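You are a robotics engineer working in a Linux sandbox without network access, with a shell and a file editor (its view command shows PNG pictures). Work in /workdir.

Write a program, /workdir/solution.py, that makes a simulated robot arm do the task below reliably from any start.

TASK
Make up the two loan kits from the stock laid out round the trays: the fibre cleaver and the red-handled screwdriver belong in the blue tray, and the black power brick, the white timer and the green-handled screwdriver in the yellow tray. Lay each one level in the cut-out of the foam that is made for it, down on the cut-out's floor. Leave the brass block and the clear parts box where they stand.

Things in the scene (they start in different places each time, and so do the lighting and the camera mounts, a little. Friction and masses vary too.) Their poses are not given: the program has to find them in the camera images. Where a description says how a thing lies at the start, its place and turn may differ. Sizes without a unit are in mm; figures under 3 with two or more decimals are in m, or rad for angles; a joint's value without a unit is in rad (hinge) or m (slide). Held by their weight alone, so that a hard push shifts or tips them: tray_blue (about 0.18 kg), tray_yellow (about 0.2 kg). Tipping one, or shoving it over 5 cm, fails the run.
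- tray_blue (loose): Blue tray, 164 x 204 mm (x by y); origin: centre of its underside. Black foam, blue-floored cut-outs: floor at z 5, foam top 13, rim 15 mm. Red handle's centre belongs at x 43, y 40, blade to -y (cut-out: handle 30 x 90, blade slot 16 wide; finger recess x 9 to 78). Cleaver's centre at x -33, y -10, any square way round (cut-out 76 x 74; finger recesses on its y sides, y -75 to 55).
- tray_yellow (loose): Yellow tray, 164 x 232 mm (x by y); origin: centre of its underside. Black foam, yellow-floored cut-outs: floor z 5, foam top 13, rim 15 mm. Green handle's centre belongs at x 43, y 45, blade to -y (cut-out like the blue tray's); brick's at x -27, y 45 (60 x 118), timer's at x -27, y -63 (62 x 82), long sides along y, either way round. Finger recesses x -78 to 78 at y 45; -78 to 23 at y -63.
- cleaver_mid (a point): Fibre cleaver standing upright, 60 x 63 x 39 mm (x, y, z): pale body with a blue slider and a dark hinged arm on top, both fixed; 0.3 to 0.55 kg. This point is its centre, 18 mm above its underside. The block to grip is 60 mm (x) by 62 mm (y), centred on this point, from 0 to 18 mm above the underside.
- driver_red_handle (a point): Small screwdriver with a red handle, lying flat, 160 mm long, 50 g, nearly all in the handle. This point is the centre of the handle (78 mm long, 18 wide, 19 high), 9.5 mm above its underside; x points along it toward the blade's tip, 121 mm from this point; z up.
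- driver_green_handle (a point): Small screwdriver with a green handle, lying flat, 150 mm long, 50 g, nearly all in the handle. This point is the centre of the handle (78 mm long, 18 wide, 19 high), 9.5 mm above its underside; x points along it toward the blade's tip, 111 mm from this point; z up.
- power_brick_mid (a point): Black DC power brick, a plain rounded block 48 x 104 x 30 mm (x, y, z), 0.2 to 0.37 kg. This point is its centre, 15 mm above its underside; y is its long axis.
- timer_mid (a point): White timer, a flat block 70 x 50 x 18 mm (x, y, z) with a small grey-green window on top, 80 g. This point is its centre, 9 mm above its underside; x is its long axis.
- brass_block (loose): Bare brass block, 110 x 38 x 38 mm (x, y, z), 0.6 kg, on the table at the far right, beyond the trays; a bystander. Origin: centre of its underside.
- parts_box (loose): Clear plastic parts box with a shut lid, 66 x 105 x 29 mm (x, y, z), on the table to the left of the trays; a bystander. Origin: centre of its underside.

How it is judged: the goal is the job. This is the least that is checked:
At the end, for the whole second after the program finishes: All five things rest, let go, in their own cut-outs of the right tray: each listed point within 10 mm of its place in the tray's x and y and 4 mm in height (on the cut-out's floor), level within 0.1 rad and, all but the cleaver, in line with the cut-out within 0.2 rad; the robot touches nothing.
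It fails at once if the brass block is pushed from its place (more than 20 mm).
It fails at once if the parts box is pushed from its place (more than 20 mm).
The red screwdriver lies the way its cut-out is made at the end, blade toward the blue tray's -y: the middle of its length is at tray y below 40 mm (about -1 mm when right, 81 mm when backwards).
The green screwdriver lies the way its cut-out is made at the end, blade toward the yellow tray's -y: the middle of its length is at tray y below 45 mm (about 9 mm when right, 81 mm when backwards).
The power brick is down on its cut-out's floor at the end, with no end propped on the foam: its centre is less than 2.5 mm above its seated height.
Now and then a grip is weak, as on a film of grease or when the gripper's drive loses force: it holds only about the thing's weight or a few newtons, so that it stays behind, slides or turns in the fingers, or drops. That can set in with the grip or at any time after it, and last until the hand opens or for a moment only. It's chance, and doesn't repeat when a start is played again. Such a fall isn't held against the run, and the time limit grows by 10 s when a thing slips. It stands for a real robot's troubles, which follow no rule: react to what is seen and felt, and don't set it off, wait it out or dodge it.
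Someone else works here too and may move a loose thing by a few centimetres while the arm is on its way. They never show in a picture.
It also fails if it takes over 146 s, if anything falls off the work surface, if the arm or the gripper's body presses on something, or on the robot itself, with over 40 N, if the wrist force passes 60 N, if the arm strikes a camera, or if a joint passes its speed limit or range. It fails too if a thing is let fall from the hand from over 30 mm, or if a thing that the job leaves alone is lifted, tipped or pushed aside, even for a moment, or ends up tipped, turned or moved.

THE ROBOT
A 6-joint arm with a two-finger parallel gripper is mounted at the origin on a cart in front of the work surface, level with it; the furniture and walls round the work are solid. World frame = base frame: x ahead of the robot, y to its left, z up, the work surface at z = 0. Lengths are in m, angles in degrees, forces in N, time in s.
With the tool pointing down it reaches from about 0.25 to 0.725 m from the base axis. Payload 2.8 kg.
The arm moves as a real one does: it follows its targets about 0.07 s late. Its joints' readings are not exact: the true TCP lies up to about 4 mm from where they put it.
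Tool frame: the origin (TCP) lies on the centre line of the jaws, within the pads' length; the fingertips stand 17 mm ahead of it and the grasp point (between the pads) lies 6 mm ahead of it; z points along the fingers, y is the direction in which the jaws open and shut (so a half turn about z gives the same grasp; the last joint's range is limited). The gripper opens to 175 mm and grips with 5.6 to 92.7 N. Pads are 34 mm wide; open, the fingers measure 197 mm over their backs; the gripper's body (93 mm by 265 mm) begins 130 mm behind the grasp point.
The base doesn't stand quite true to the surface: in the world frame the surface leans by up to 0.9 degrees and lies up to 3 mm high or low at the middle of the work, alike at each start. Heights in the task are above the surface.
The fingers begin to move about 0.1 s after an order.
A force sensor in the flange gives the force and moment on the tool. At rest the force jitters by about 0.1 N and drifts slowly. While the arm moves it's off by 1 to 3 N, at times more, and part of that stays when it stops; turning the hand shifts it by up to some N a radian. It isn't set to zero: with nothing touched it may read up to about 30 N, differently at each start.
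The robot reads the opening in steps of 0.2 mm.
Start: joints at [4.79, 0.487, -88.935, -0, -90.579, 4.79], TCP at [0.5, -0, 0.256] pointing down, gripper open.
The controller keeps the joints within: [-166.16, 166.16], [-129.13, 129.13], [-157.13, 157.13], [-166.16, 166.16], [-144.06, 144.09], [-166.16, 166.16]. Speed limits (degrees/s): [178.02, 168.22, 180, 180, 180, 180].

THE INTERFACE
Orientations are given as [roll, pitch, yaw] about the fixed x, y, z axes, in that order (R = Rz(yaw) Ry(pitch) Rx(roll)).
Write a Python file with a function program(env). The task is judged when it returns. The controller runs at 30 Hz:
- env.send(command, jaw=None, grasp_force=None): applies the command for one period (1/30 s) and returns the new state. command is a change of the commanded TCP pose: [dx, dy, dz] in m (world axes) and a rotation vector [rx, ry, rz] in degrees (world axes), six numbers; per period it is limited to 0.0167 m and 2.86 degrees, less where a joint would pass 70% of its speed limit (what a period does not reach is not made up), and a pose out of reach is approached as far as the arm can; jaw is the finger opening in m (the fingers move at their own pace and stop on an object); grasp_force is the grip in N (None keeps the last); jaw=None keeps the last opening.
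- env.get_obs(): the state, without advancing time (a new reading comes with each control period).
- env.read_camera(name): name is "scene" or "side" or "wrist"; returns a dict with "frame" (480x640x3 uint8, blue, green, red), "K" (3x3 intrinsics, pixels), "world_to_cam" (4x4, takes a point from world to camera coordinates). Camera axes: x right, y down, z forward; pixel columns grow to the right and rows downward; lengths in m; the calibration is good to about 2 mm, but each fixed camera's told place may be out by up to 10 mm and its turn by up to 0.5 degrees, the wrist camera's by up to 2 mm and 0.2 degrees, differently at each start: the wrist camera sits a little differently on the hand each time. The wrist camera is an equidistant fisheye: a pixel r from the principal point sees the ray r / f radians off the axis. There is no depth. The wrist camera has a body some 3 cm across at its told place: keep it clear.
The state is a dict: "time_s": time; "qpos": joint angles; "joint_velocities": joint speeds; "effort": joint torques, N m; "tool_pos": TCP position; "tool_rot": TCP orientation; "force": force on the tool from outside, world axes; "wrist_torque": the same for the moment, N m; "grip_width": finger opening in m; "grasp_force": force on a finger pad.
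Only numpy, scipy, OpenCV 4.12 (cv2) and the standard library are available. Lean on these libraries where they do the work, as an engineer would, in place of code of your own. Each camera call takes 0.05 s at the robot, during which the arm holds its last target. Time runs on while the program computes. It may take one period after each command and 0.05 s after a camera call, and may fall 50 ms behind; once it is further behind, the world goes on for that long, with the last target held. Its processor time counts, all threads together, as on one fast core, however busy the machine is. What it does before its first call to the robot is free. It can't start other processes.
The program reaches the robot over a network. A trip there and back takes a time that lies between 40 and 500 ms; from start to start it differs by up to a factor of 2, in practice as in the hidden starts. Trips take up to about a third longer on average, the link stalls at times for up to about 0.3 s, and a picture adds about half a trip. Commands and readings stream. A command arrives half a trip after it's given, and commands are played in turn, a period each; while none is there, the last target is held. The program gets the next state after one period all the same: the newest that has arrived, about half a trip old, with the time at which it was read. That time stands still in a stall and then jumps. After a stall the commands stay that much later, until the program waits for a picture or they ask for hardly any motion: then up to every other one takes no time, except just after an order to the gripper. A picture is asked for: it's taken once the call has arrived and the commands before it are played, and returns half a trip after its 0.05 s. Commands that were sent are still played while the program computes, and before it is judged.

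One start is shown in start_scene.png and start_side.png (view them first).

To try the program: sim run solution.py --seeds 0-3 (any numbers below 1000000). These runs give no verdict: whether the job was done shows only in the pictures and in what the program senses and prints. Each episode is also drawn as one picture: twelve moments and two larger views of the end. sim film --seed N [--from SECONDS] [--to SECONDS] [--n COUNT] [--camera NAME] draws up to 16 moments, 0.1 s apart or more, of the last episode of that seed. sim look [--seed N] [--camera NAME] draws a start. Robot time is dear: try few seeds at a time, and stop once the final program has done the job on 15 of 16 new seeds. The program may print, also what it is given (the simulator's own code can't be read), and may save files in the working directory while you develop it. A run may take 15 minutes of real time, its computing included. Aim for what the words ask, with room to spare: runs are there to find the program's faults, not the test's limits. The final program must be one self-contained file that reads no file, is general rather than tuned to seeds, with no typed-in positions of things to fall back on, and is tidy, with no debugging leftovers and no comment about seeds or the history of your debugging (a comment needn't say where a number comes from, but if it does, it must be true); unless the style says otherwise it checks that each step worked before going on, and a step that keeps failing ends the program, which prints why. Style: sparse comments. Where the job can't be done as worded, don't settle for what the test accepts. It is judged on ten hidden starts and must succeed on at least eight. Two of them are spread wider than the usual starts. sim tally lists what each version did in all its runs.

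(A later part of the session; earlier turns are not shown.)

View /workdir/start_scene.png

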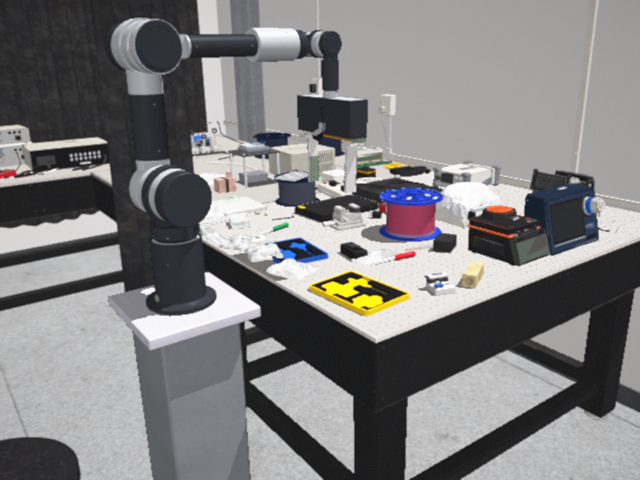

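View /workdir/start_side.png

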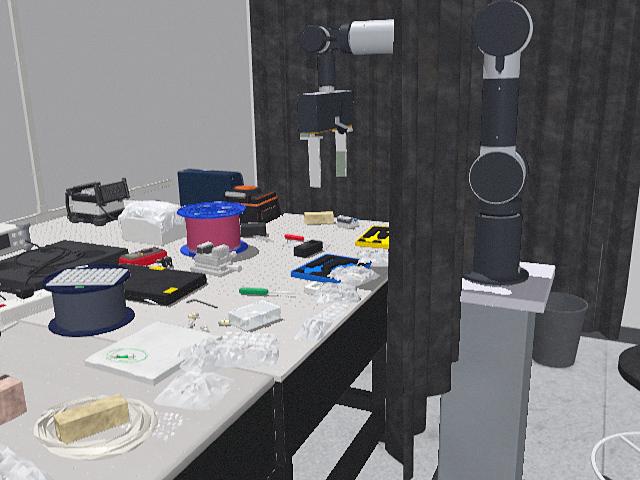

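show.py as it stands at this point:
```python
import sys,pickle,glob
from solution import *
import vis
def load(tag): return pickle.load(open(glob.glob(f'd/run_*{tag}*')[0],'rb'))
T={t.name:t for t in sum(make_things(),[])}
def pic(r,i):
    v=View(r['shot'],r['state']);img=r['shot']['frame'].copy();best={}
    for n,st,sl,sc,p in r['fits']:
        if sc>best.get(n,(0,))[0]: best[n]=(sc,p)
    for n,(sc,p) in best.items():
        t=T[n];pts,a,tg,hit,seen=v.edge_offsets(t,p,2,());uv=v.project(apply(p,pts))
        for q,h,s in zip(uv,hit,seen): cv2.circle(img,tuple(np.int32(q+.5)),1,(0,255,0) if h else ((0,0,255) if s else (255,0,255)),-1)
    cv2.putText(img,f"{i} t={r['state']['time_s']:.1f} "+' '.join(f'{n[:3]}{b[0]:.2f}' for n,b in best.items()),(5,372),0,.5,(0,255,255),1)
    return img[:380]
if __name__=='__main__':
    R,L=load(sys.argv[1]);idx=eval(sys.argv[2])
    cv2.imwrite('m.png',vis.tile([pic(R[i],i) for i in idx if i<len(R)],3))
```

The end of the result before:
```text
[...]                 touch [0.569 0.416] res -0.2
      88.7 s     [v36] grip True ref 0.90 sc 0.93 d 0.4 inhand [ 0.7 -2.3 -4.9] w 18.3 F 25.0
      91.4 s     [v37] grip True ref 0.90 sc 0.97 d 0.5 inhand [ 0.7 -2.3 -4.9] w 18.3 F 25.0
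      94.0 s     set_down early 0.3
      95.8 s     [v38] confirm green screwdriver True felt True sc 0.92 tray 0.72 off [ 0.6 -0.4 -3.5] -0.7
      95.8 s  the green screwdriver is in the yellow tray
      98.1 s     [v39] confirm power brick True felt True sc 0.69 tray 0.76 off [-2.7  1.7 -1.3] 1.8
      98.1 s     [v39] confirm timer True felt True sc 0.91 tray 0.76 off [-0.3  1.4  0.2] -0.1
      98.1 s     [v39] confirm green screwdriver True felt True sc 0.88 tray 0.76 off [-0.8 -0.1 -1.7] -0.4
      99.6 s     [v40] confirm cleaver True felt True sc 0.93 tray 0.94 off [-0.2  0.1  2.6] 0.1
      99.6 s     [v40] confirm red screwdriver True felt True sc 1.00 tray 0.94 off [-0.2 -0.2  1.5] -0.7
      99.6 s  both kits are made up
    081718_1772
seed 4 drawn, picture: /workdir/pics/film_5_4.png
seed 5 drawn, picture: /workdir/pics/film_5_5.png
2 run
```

```bash
cd /workdir; python show.py 081701 "[12,13,14,18,19,20,21,22,23,25,26,27,28,33,34]"; cp m.png m2.png; python show.py 081718 "[7,8,9,10,11,12,13,15,17,18,19,22,23,27,28]"
```

View /workdir/m2.png

View /workdir/m.png

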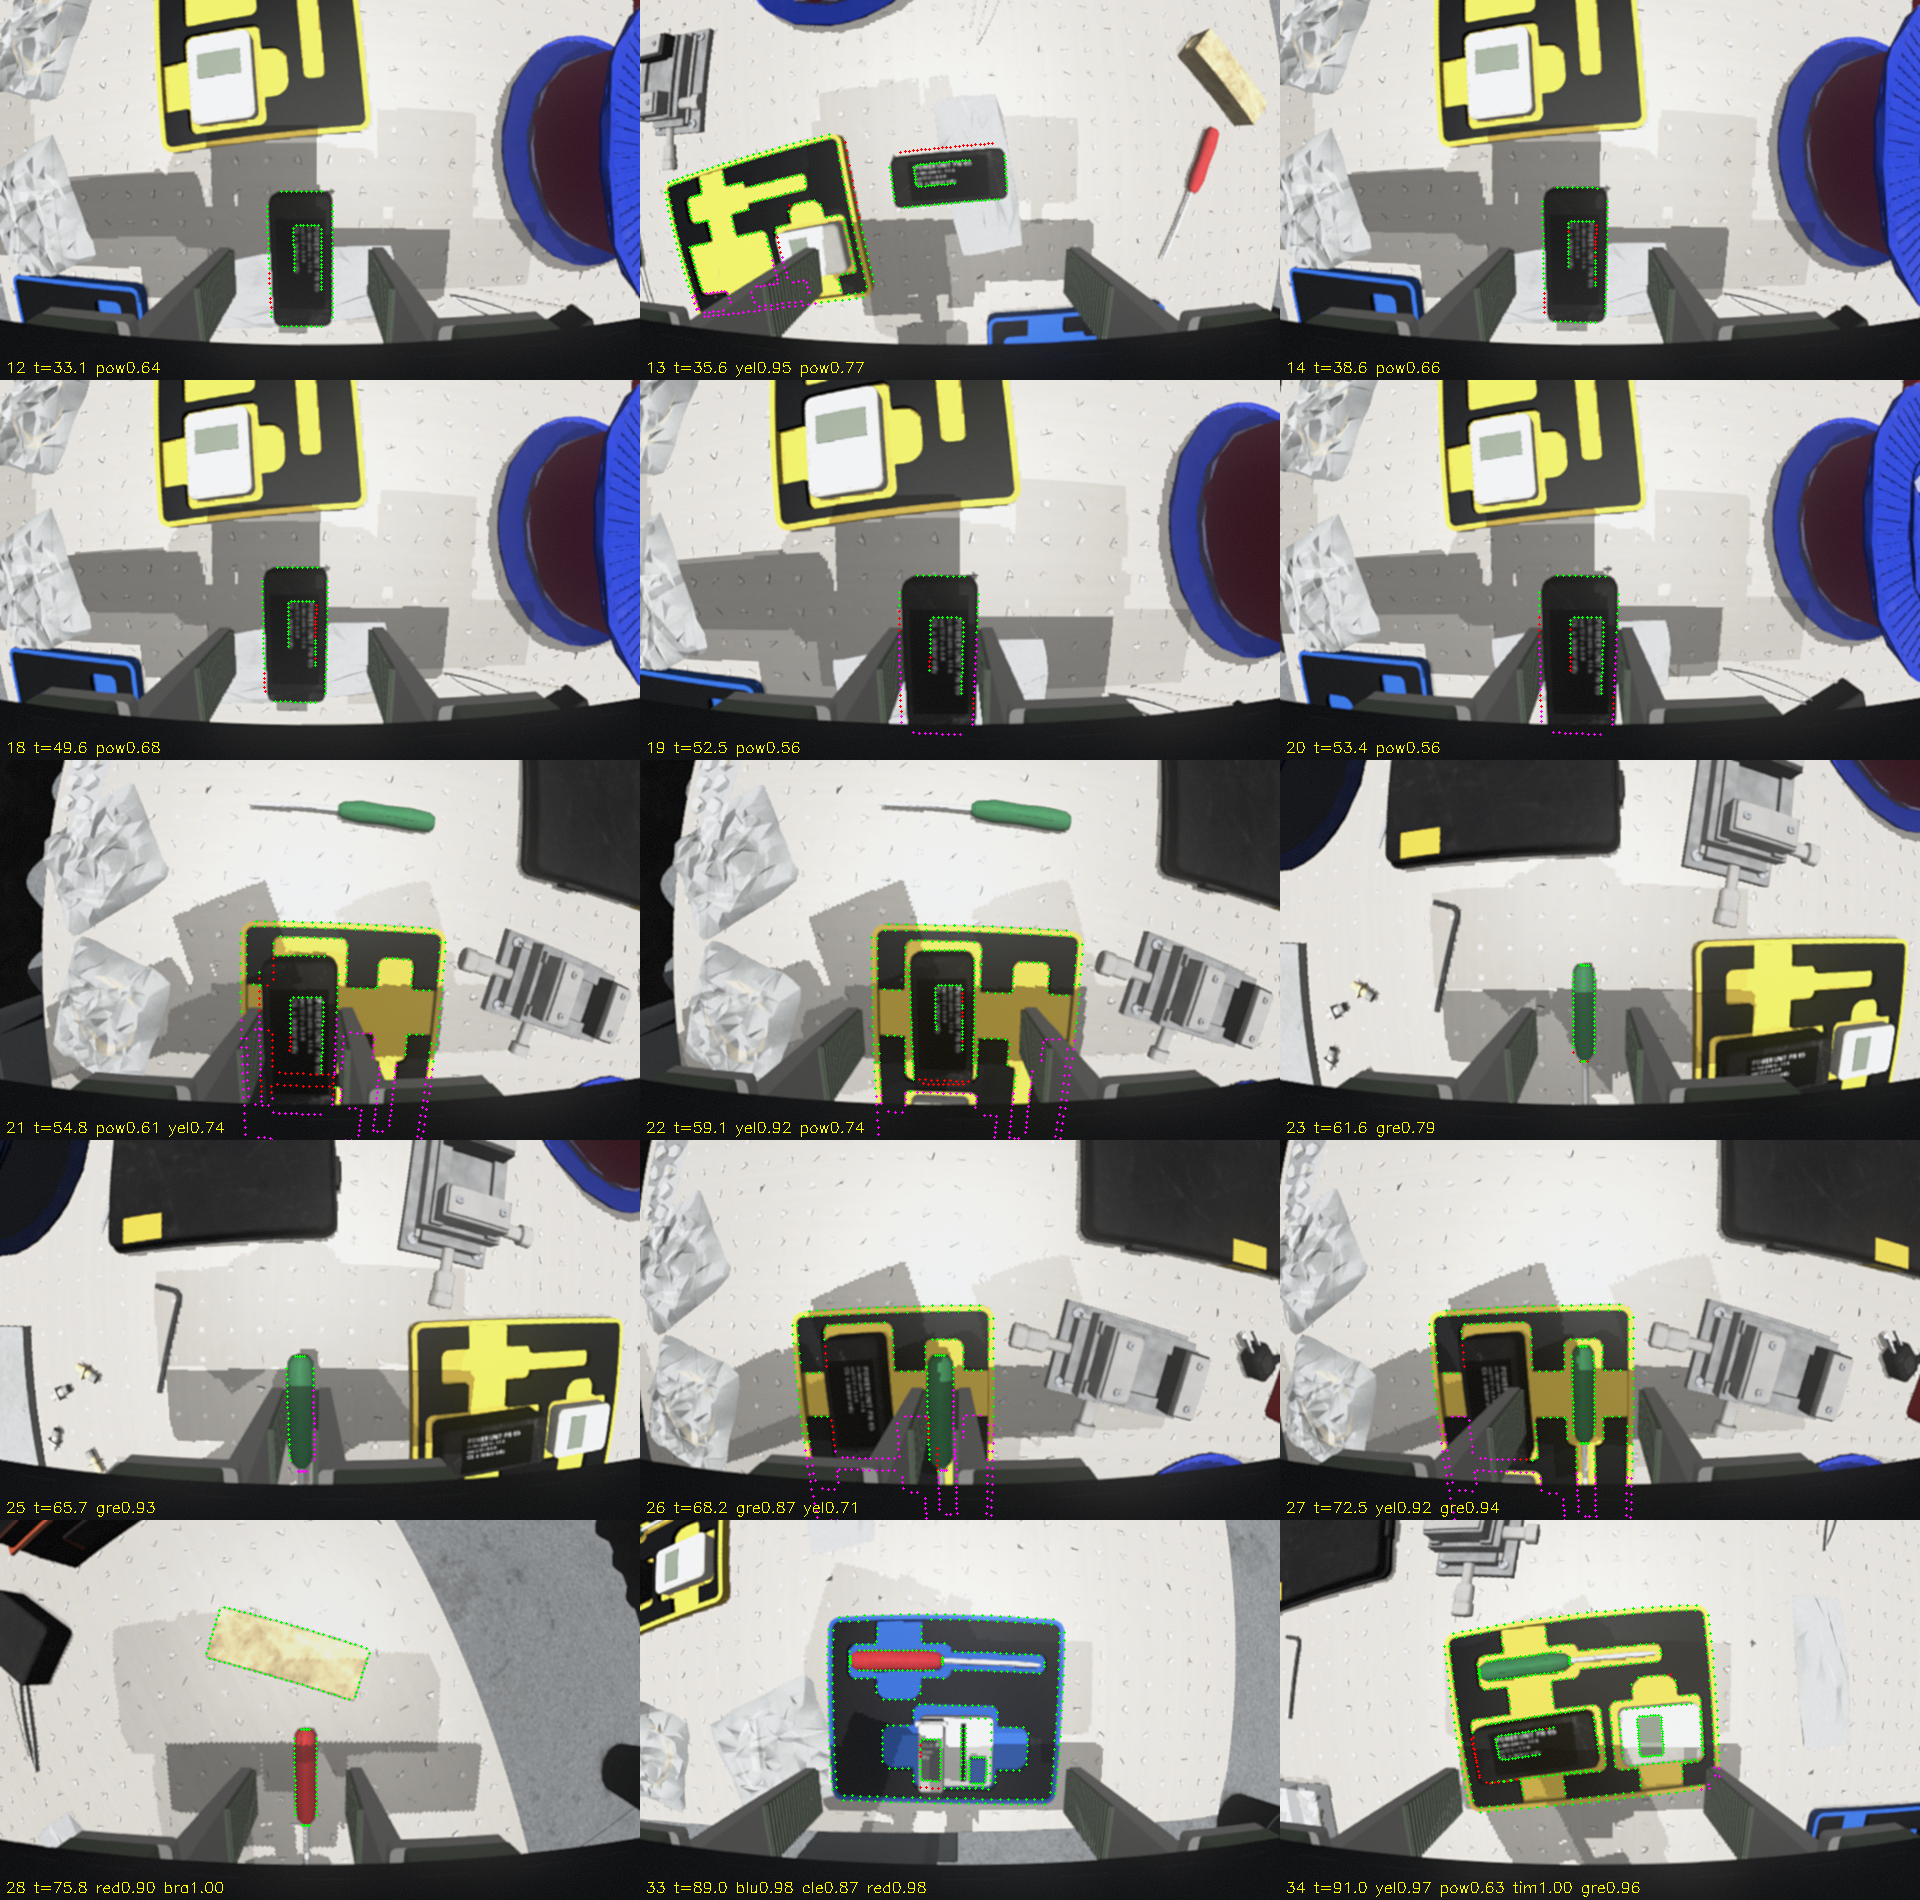

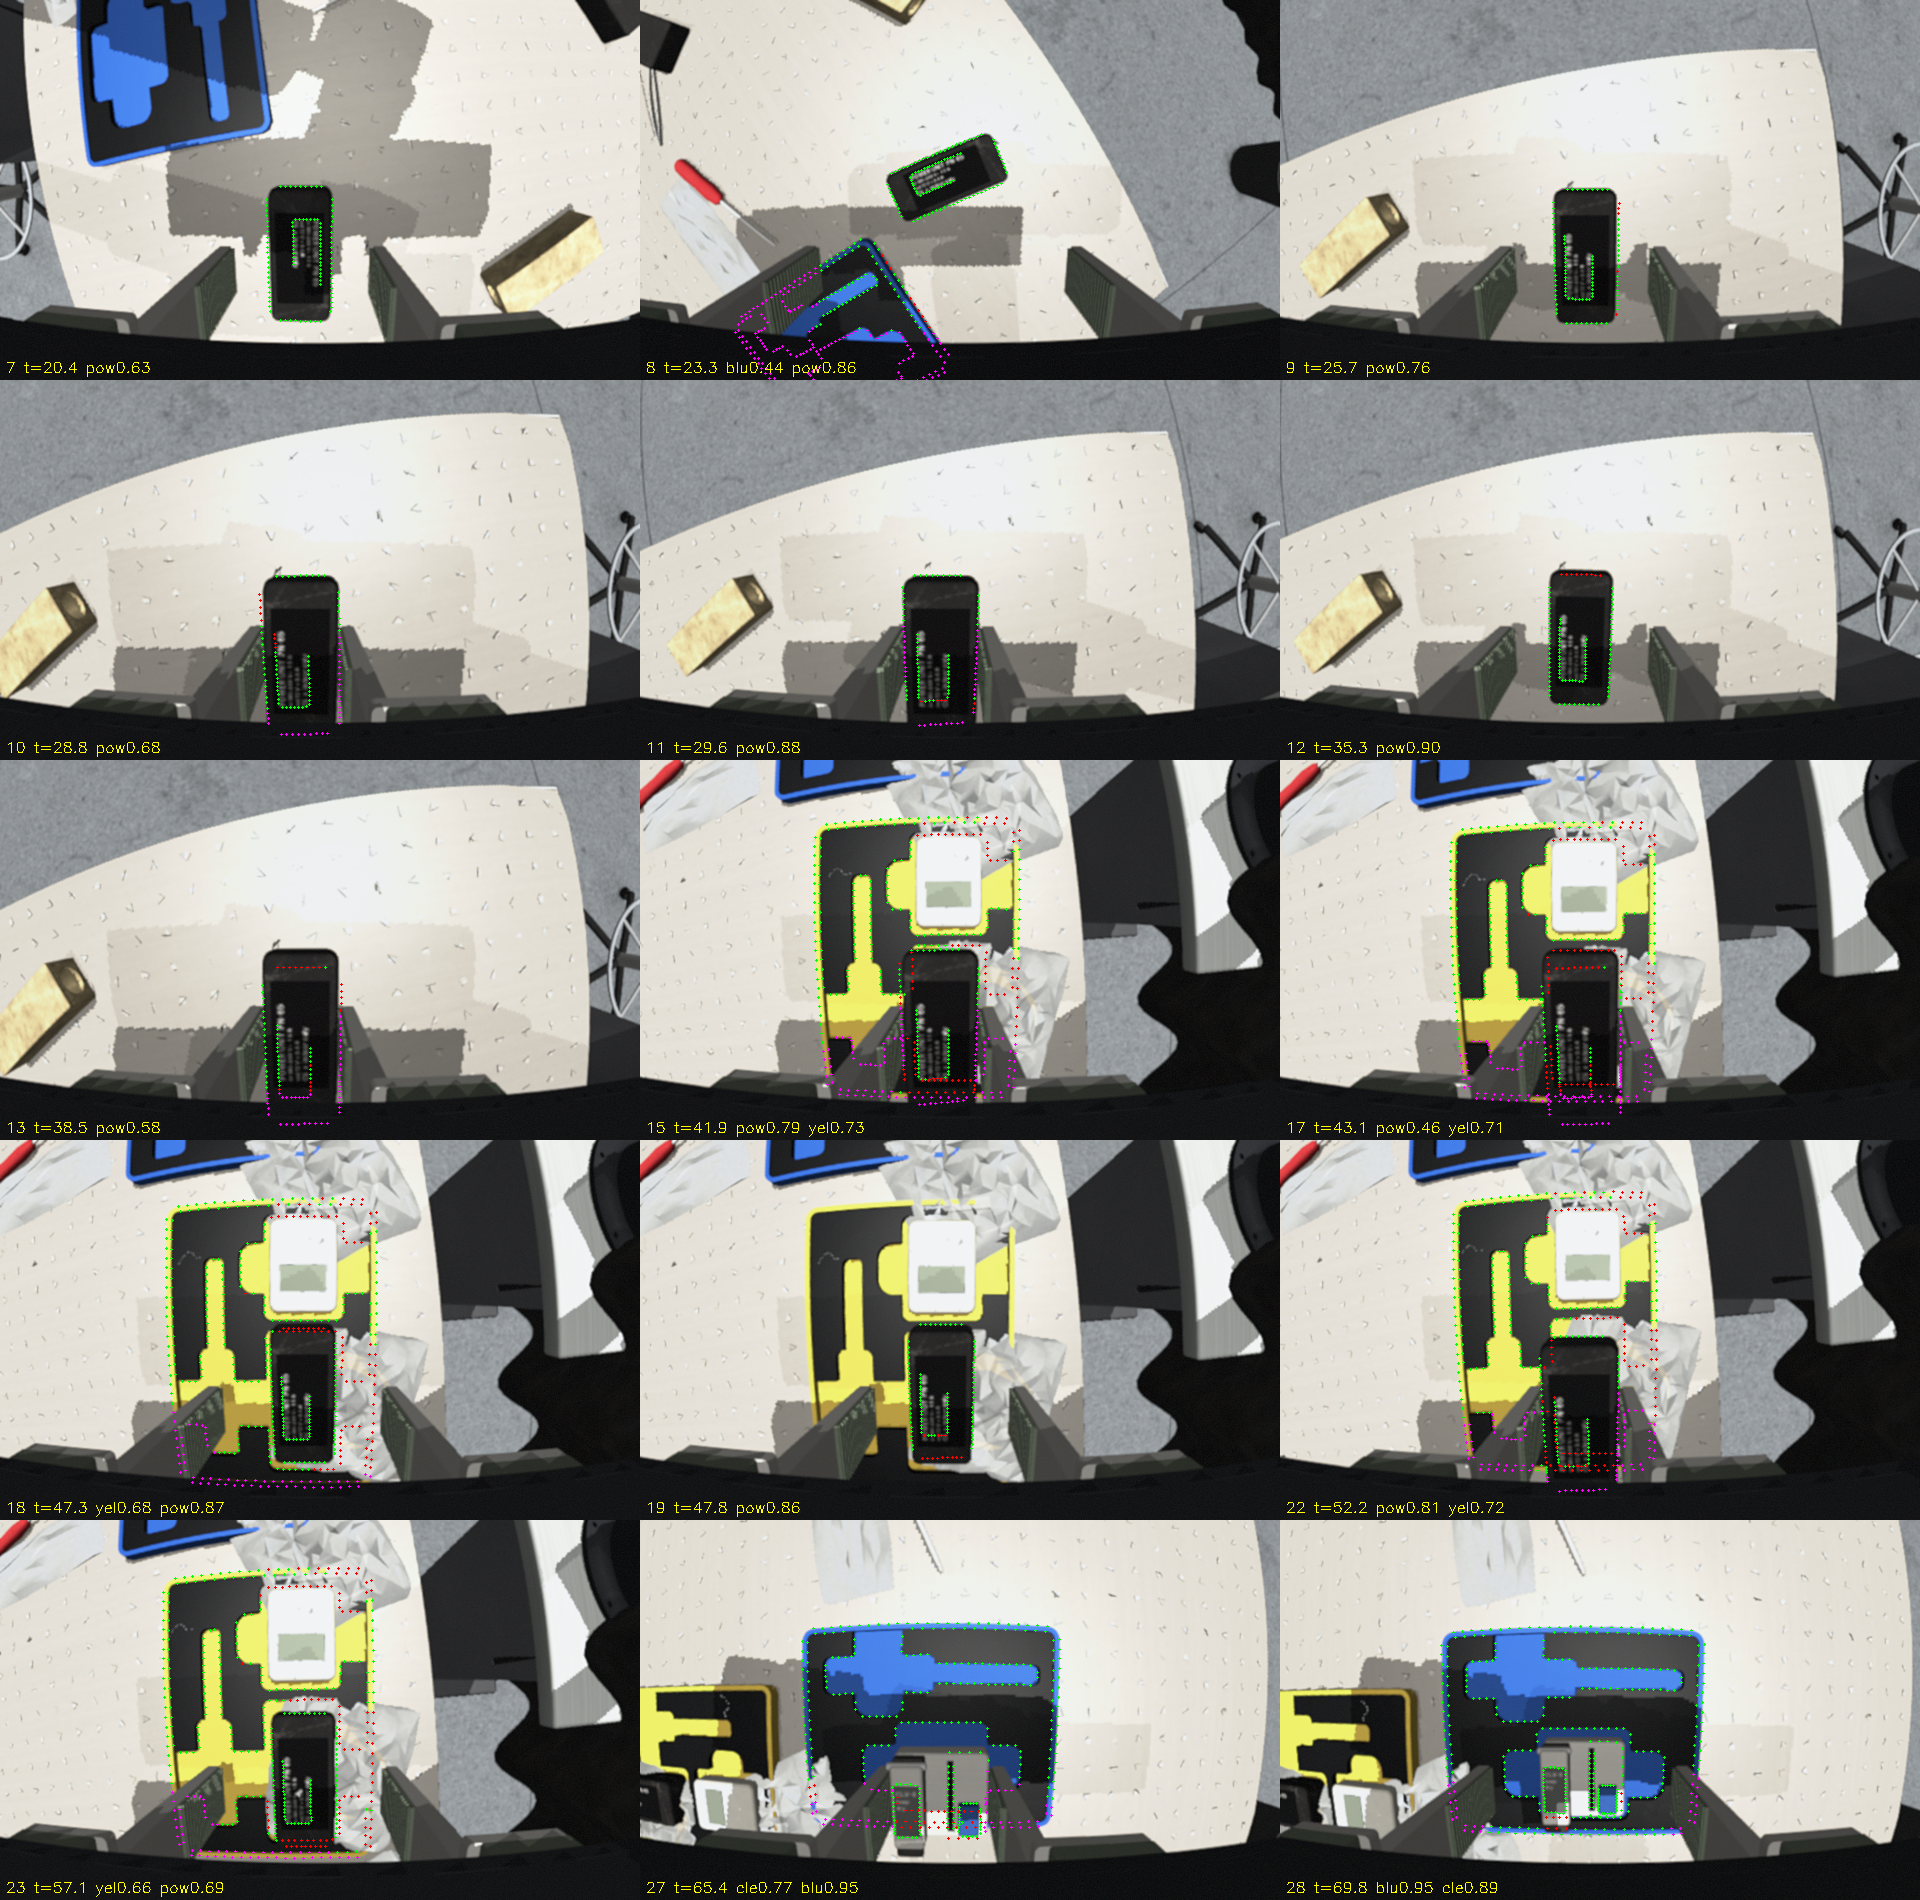

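```bash
cd /workdir; cat > cal.py <<'E'
from show import *
import collections
def resid(v,t,p):
    pts,a,tg,hit,seen=v.edge_offsets(t,p,4,());uv=v.project(apply(p,pts));_,n=t.edge_points(p,v.eye)
    sc=np.sum((v.project(apply(p,pts+MM*n))-uv)*a,1);return np.sum((tg-uv)*a,1)/sc,hit,pts
def groups(t):
    g=collections.OrderedDict()
    for i,e in enumerate(t.edges): g.setdefault((tuple(e[4:6].astype(int).tolist()),round(float(e[:2]@e[4:6])*1e3,1),round(e[2]*1e3)),[]).append(i)
    return g
def report(name,cases):
    t=T[name];G=groups(t);print(name,list(G))
    for tag,i,h in cases:
        R,L=load(tag);r=R[i];v=View(r['shot'],r['state'])
        p=max([f for f in r['fits'] if f[0]==name],key=lambda f:f[3])[4]
        p=pose_of(*p[:2,3],vis.plane(*p[:2,3])+h,yaw_of(p));sc,p=v.locate(t,p,.01,.1,(.0001,.001))
        e,hit,pts=resid(v,t,p)
        print(tag,i,f'{sc:.2f}',np.round(apply(np.linalg.inv(p),v.eye)*1e3),' '.join(f'{np.median(e[ix][hit[ix]]):5.1f}/{pts[ix[0],2]*1e3:2.0f}' if hit[ix].sum()>2 else '    -   ' for ix in G.values()))
if __name__=='__main__':
    A,B='081701','081718'
    report('power brick',[(A,i,0) for i in (0,1,12,13,14,18)]+[(B,i,0) for i in (7,8,9,12)])
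    report('cleaver',[(A,0,0),(A,2,0),(A,3,0),(A,6,.005),(A,33,.005),(B,24,0),(B,28,.005),(B,40,.005)])
    report('timer',[(A,7,0),(A,11,.005),(A,34,.005),(B,2,0),(B,6,.005),(B,39,.005)])
    report('green screwdriver',[(A,0,0),(A,23,0),(A,27,.005),(A,34,.005),(B,34,0),(B,38,.005)])
    report('red screwdriver',[(A,28,0),(A,32,.005),(A,33,.005),(B,29,0),(B,33,.005)])
    for tag,a,b in ((A,16.7,18),(B,63,68.9)):
      R,L=load(tag);print([(round(s['time_s'],2),round(hand_pose(s)[2,3]*1e3,1),round(float(s['force'][2]),1),round(s['grip_width']*1e3,1),round(s['grasp_force'])) for p,y,s in L[::2] if a<s['time_s']<b].__repr__().replace('np.float64',''))
E
python cal.py
```

```text
power brick [((1, 0), 23.8, 3), ((0, 1), 51.5, 3), ((-1, 0), 23.8, 3), ((0, -1), 51.5, 3), ((0, 1), 29.5, 30), ((-1, 0), 4.5, 30), ((1, 0), 15.5, 30)]
081701 0 0.89 [-70. 264. 444.]  -0.4/27   0.5/ 3  -1.6/ 3   0.0/27  -0.7/30  -0.3/30  -0.3/30
081701 1 0.82 [ -72. -190.  440.]  -0.4/27  -0.7/27  -2.4/ 3  -1.9/ 3   0.1/30  -0.3/30  -0.0/30
081701 12 0.61 [ 14.  78. 296.]  -0.1/27   0.0/ 3  -1.7/27  -0.2/27  -0.5/30  -0.3/30  -1.4/30
081701 13 0.71 [ 17. -10. 362.]   0.1/27  -0.7/27  -1.7/27  -0.6/27   0.1/30   0.0/30  -1.2/30
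081701 14 0.62 [ 17.  75. 298.]  -0.1/27   0.1/ 3  -1.6/27  -0.2/27  -0.5/30  -0.1/30  -1.7/30
081701 18 0.65 [ 17.  75. 298.]  -0.1/27   0.1/ 3  -1.6/27  -0.3/27  -0.5/30  -0.1/30  -1.6/30
081718 7 0.62 [ 14.  73. 297.]  -0.0/27   0.0/ 3  -1.5/27  -0.2/27  -0.2/30  -0.0/30  -1.4/30
081718 8 0.76 [ 12. -17. 362.]   0.1/27  -0.8/27  -1.4/27  -0.3/27   0.2/30   0.1/30  -1.0/30
081718 9 0.77 [ -9. -76. 298.]  -0.0/27  -0.0/27  -1.7/27   0.2/ 3   0.4/30  -0.8/30  -0.4/30
081718 12 0.75 [-11. -77. 297.]  -0.0/27  -0.1/27  -1.6/27   0.1/ 3   0.6/30  -0.8/30  -0.5/30
cleaver [((1, 0), -2.9, 22), ((0, 1), -12.9, 22), ((-1, 0), 24.4, 22), ((0, -1), 26.5, 22), ((0, 1), -5.7, 19), ((0, -1), 9.2, 19), ((1, 0), 13.6, 39), ((0, 1), 25.9, 39), ((-1, 0), 19.6, 39), ((0, -1), -10.4, 39), ((1, 0), 29.0, 18), ((-1, 0), 29.0, 18), ((0, -1), 30.5, 18)]
081701 0 0.82 [  66. -182.  441.]  -1.1/22   0.2/25  -0.2/25  -0.8/22  -0.4/19   1.1/19  -0.0/39   0.4/39   0.1/39  -0.6/39   0.1/18     -      2.3/18
081701 2 0.95 [ 74. -17. 298.]  -1.0/22  -0.1/25   0.5/25  -0.5/25  -0.0/19   0.1/19   0.1/39  -0.2/39  -0.1/39  -0.2/39   0.2/18     -      0.5/18
081701 3 0.96 [ 76. -12. 247.]  -0.5/22   0.0/22   0.7/25  -0.5/25   0.2/19   0.0/19   0.2/39  -0.3/39  -0.1/39  -0.0/39   0.2/18     -        -   
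081701 6 0.89 [ 76. -12. 292.]  -1.3/22  -0.1/22   0.4/25  -0.6/25  -0.1/19  -0.0/19   0.3/39  -0.1/39  -0.2/39  -0.1/39   0.6/18   0.7/18   1.3/18
081701 33 0.86 [ 61.  -2. 326.]  -1.2/22  -0.3/22   0.1/25  -0.6/25   0.0/19  -0.1/19   0.2/39  -0.4/39  -0.2/39  -0.2/39   0.5/18   0.5/18   1.4/18
081718 24 0.95 [ 77. -13. 297.]  -0.8/22  -0.1/25   0.6/25  -0.5/25  -0.3/19  -0.1/19   0.3/39  -0.0/39  -0.2/39  -0.2/39   0.3/18     -      0.1/18
081718 28 0.86 [ 76. -12. 293.]  -1.1/22  -0.1/22  -0.0/25  -0.4/25  -0.1/19  -0.1/19   0.1/39  -0.2/39  -0.2/39  -0.2/39   0.1/18   0.9/18   1.5/18
081718 40 0.93 [ 59.   0. 327.]  -0.9/22  -0.4/22   0.2/25  -0.6/25  -0.1/19  -0.1/19   0.3/39  -0.1/39  -0.1/39  -0.4/39   0.4/18   0.7/18   1.4/18
timer [((1, 0), 19.8, 18), ((0, 1), 17.0, 18), ((-1, 0), 0.2, 18), ((0, -1), 17.0, 18), ((1, 0), 34.5, 16), ((0, 1), 24.2, 16), ((-1, 0), 34.5, 16), ((0, -1), 24.2, 16)]
081701 7 0.84 [ 77. -16. 296.]  -0.3/18   0.0/18  -0.3/18  -0.6/18  -0.2/16  -0.5/16  -1.5/16  -1.4/16
081701 11 1.00 [ 75. -12. 293.]  -0.1/18  -0.2/18  -0.0/18  -0.2/18  -0.5/16  -0.2/16  -0.4/16  -0.1/16
081701 34 1.00 [ 48. -52. 327.]  -0.1/18  -0.2/18  -0.4/18  -0.6/18  -0.5/16  -0.2/16   0.0/16   0.0/16
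081718 2 0.70 [ 73. -13. 297.]   0.1/18  -0.2/18   1.2/18  -0.3/18  -0.1/16  -0.7/16  -1.6/16  -1.0/16
081718 6 0.91 [ 76. -10. 292.]  -0.0/18  -0.2/18  -0.2/18  -0.2/18  -0.4/16  -0.3/16   0.9/16  -0.2/16
081718 39 0.90 [ 55. -57. 327.]  -0.0/18   0.1/18  -0.3/18  -0.1/18  -0.5/16  -0.2/16   2.9/16   0.1/16
green screwdriver [((0, 1), 8.5, 10), ((0, -1), 8.5, 10), ((1, 0), 39.0, 6), ((-1, 0), 39.0, 6)]
081701 0 0.98 [ 48. 147. 440.]  -0.5/10  -0.6/10  -0.7/ 6  -1.2/13
081701 23 0.79 [-76.  11. 297.]  -0.5/10  -0.5/10  -2.5/13   0.0/ 6
081701 27 0.79 [-76.  12. 293.]  -0.7/10  -0.4/10  -2.6/13   0.1/ 6
081701 34 0.85 [ 62. -17. 326.]  -0.6/10  -0.9/10  -0.3/ 6  -0.7/13
081718 34 0.71 [-76.  13. 298.]  -0.4/10  -0.8/10  -2.1/13  -0.0/ 6
081718 38 0.65 [-76.  11. 293.]  -0.4/10  -1.0/10  -2.2/13  -0.0/ 6
red screwdriver [((0, 1), 8.5, 10), ((0, -1), 8.5, 10), ((1, 0), 39.0, 6), ((-1, 0), 39.0, 6)]
081701 28 0.79 [-79.  11. 297.]  -0.6/10  -0.5/10  -1.9/13  -0.0/ 6
081701 32 0.92 [-75.  12. 292.]   0.1/10   0.1/10  -1.0/13  -0.1/ 6
081701 33 0.98 [ 53. -14. 326.]  -0.0/10  -0.0/10  -0.3/ 6  -0.2/13
081718 29 0.79 [-78.  12. 296.]  -0.8/10  -0.7/10  -1.9/13  -0.1/ 6
081718 33 0.92 [-76.  11. 293.]  -0.0/10  -0.1/10  -1.1/13  -0.2/ 6
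[(16.75, (22.3), -9.1, 61.6, 50), (16.82, (21.7), -8.8, 61.6, 50), (16.88, (21.1), -9.1, 61.6, 50), (16.95, (20.5), -8.9, 61.6, 50), (17.02, (19.8), -9.2, 61.6, 50), (17.08, (19.2), -9.1, 61.6, 50), (17.15, (18.6), -9.1, 61.6, 50), (17.22, (17.9), -8.7, 61.6, 50), (17.28, (17.3), -8.6, 61.6, 50), (17.35, (16.6), -8.7, 61.6, 50), (17.42, (16.0), -9.0, 61.6, 50), (17.48, (15.3), -9.1, 61.6, 50), (17.55, (14.7), -9.4, 61.6, 50), (17.62, (14.0), -9.0, 61.6, 50), (17.68, (13.7), 1.6, 61.6, 50), (17.75, (13.5), 1.5, 61.8, 25), (17.82, (13.5), 1.3, 61.8, 25), (17.88, (13.5), -6.0, 65.7, 0), (17.95, (13.5), -5.5, 69.4, 0)]
[(63.06, (69.0), -6.7, 61.8, 50), (63.12, (68.6), -7.2, 61.8, 50), (63.19, (68.2), -7.1, 61.8, 50), (63.26, (67.3), -6.3, 61.8, 50), (63.33, (65.5), -7.7, 61.8, 50), (63.39, (64.5), -7.0, 61.8, 50), (63.46, (64.4), -7.3, 61.8, 50), (63.52, (64.9), -6.4, 61.8, 28), (63.59, (65.3), -7.5, 61.5, 50), (63.66, (65.3), -8.8, 61.5, 50), (63.73, (65.3), -8.4, 61.5, 50), (63.79, (65.1), -5.9, 61.5, 50), (63.86, (65.0), -8.3, 61.5, 50), (63.92, (65.0), -8.1, 61.5, 50), (63.99, (64.9), -6.6, 61.5, 50), (64.06, (64.8), -8.5, 61.5, 50), (64.12, (64.7), -7.2, 61.5, 50), (64.19, (64.6), -7.8, 61.5, 50), (64.26, (64.5), -10.2, 61.5, 50), (64.33, (64.3), -7.8, 61.5, 50), (64.39, (64.1), -9.0, 61.5, 50), (64.46, (63.9), -6.7, 61.5, 50), (64.53, (63.7), -6.4, 61.5, 50), (64.59, (63.4), -6.1, 61.5, 50), (64.66, (63.4), -6.7, 61.5, 50), (64.72, (63.1), -6.7, 61.5, 50), (64.79, (62.6), -7.1, 61.5, 50), (64.86, (62.4), -7.7, 61.5, 50), (64.92, (62.3), -7.2, 61.5, 50), (64.99, (62.3), -7.0, 61.5, 50), (65.06, (62.4), -6.7, 61.5, 50), (65.12, (62.5), -7.1, 61.5, 50), (65.19, (62.5), -7.1, 61.5, 50), (65.39, (62.5), -7.1, 61.5, 50), (65.46, (62.5), -6.7, 61.5, 50), (65.53, (62.6), -7.1, 61.5, 50), (65.59, (62.7), -6.1, 61.5, 50), (65.66, (62.5), -6.7, 61.5, 50), (65.72, (61.5), -5.1, 61.5, 50), (65.79, (56.8), -2.8, 61.5, 50), (65.86, (46.7), -6.0, 61.5, 50), (65.92, (35.1), -7.4, 61.5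, 50), (65.99, (26.3), -9.8, 61.5, 50), (66.06, (22.5), -9.5, 61.5, 50), (66.12, (22.3), -7.0, 61.5, 50), (66.19, (22.4), -6.8, 61.5, 50), (66.26, (22.4), -7.1, 61.5, 50), (66.33, (22.4), -7.0, 61.5, 50), (66.39, (22.2), -7.2, 61.5, 50), (66.46, (21.7), -6.8, 61.5, 50), (66.53, (21.3), -7.4, 61.5, 50), (66.59, (21.1), -6.7, 61.5, 50), (66.66, (20.9), -7.2, 61.5, 50), (66.72, (20.7), -6.4, 61.5, 50), (66.79, (20.5), -7.2, 61.5, 50), (66.86, (20.0), -6.1, 61.5, 50), (66.92, (19.8), -1.7, 61.5, 50), (66.99, (19.5), -4.9, 61.9, 6), (67.06, (19.5), -5.4, 61.9, 6), (67.12, (19.5), -5.0, 61.9, 6), (67.19, (19.5), -5.0, 61.9, 6), (67.26, (19.4), -3.3, 61.9, 6), (67.33, (18.8), -3.3, 61.9, 6), (67.39, (18.2), -3.3, 61.9, 6), (67.46, (17.6), -2.9, 61.9, 6), (67.53, (17.0), -3.2, 61.9, 6), (67.59, (16.4), -3.3, 61.9, 6), (67.66, (15.8), -2.6, 61.9, 6), (67.72, (15.2), -3.1, 61.9, 6), (67.79, (14.6), -2.9, 61.9, 6), (67.86, (13.9), -2.9, 61.9, 6), (67.92, (13.3), -3.0, 61.9, 6), (67.99, (12.6), -3.5, 61.9, 6), (68.06, (12.0), -2.6, 61.9, 6), (68.12, (11.5), -2.6, 61.9, 24), (68.19, (11.5), -1.8, 61.9, 25), (68.26, (11.5), -3.7, 65.7, 0), (68.33, (11.5), -3.7, 69.6, 0), (68.39, (11.5), -3.7, 70.6, 0), (68.46, (11.5), -3.8, 70.9, 0), (68.53, (11.5), -4.0, 70.9, 0), (68.59, (11.5), -4.0, 70.9, 0), (68.66, (11.5), -3.7, 70.9, 0), (68.72, (12.8), -5.8, 70.9, 0), (68.79, (20.0), -5.1, 70.9, 0), (68.86, (31.9), -3.0, 70.9, 0)]
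```

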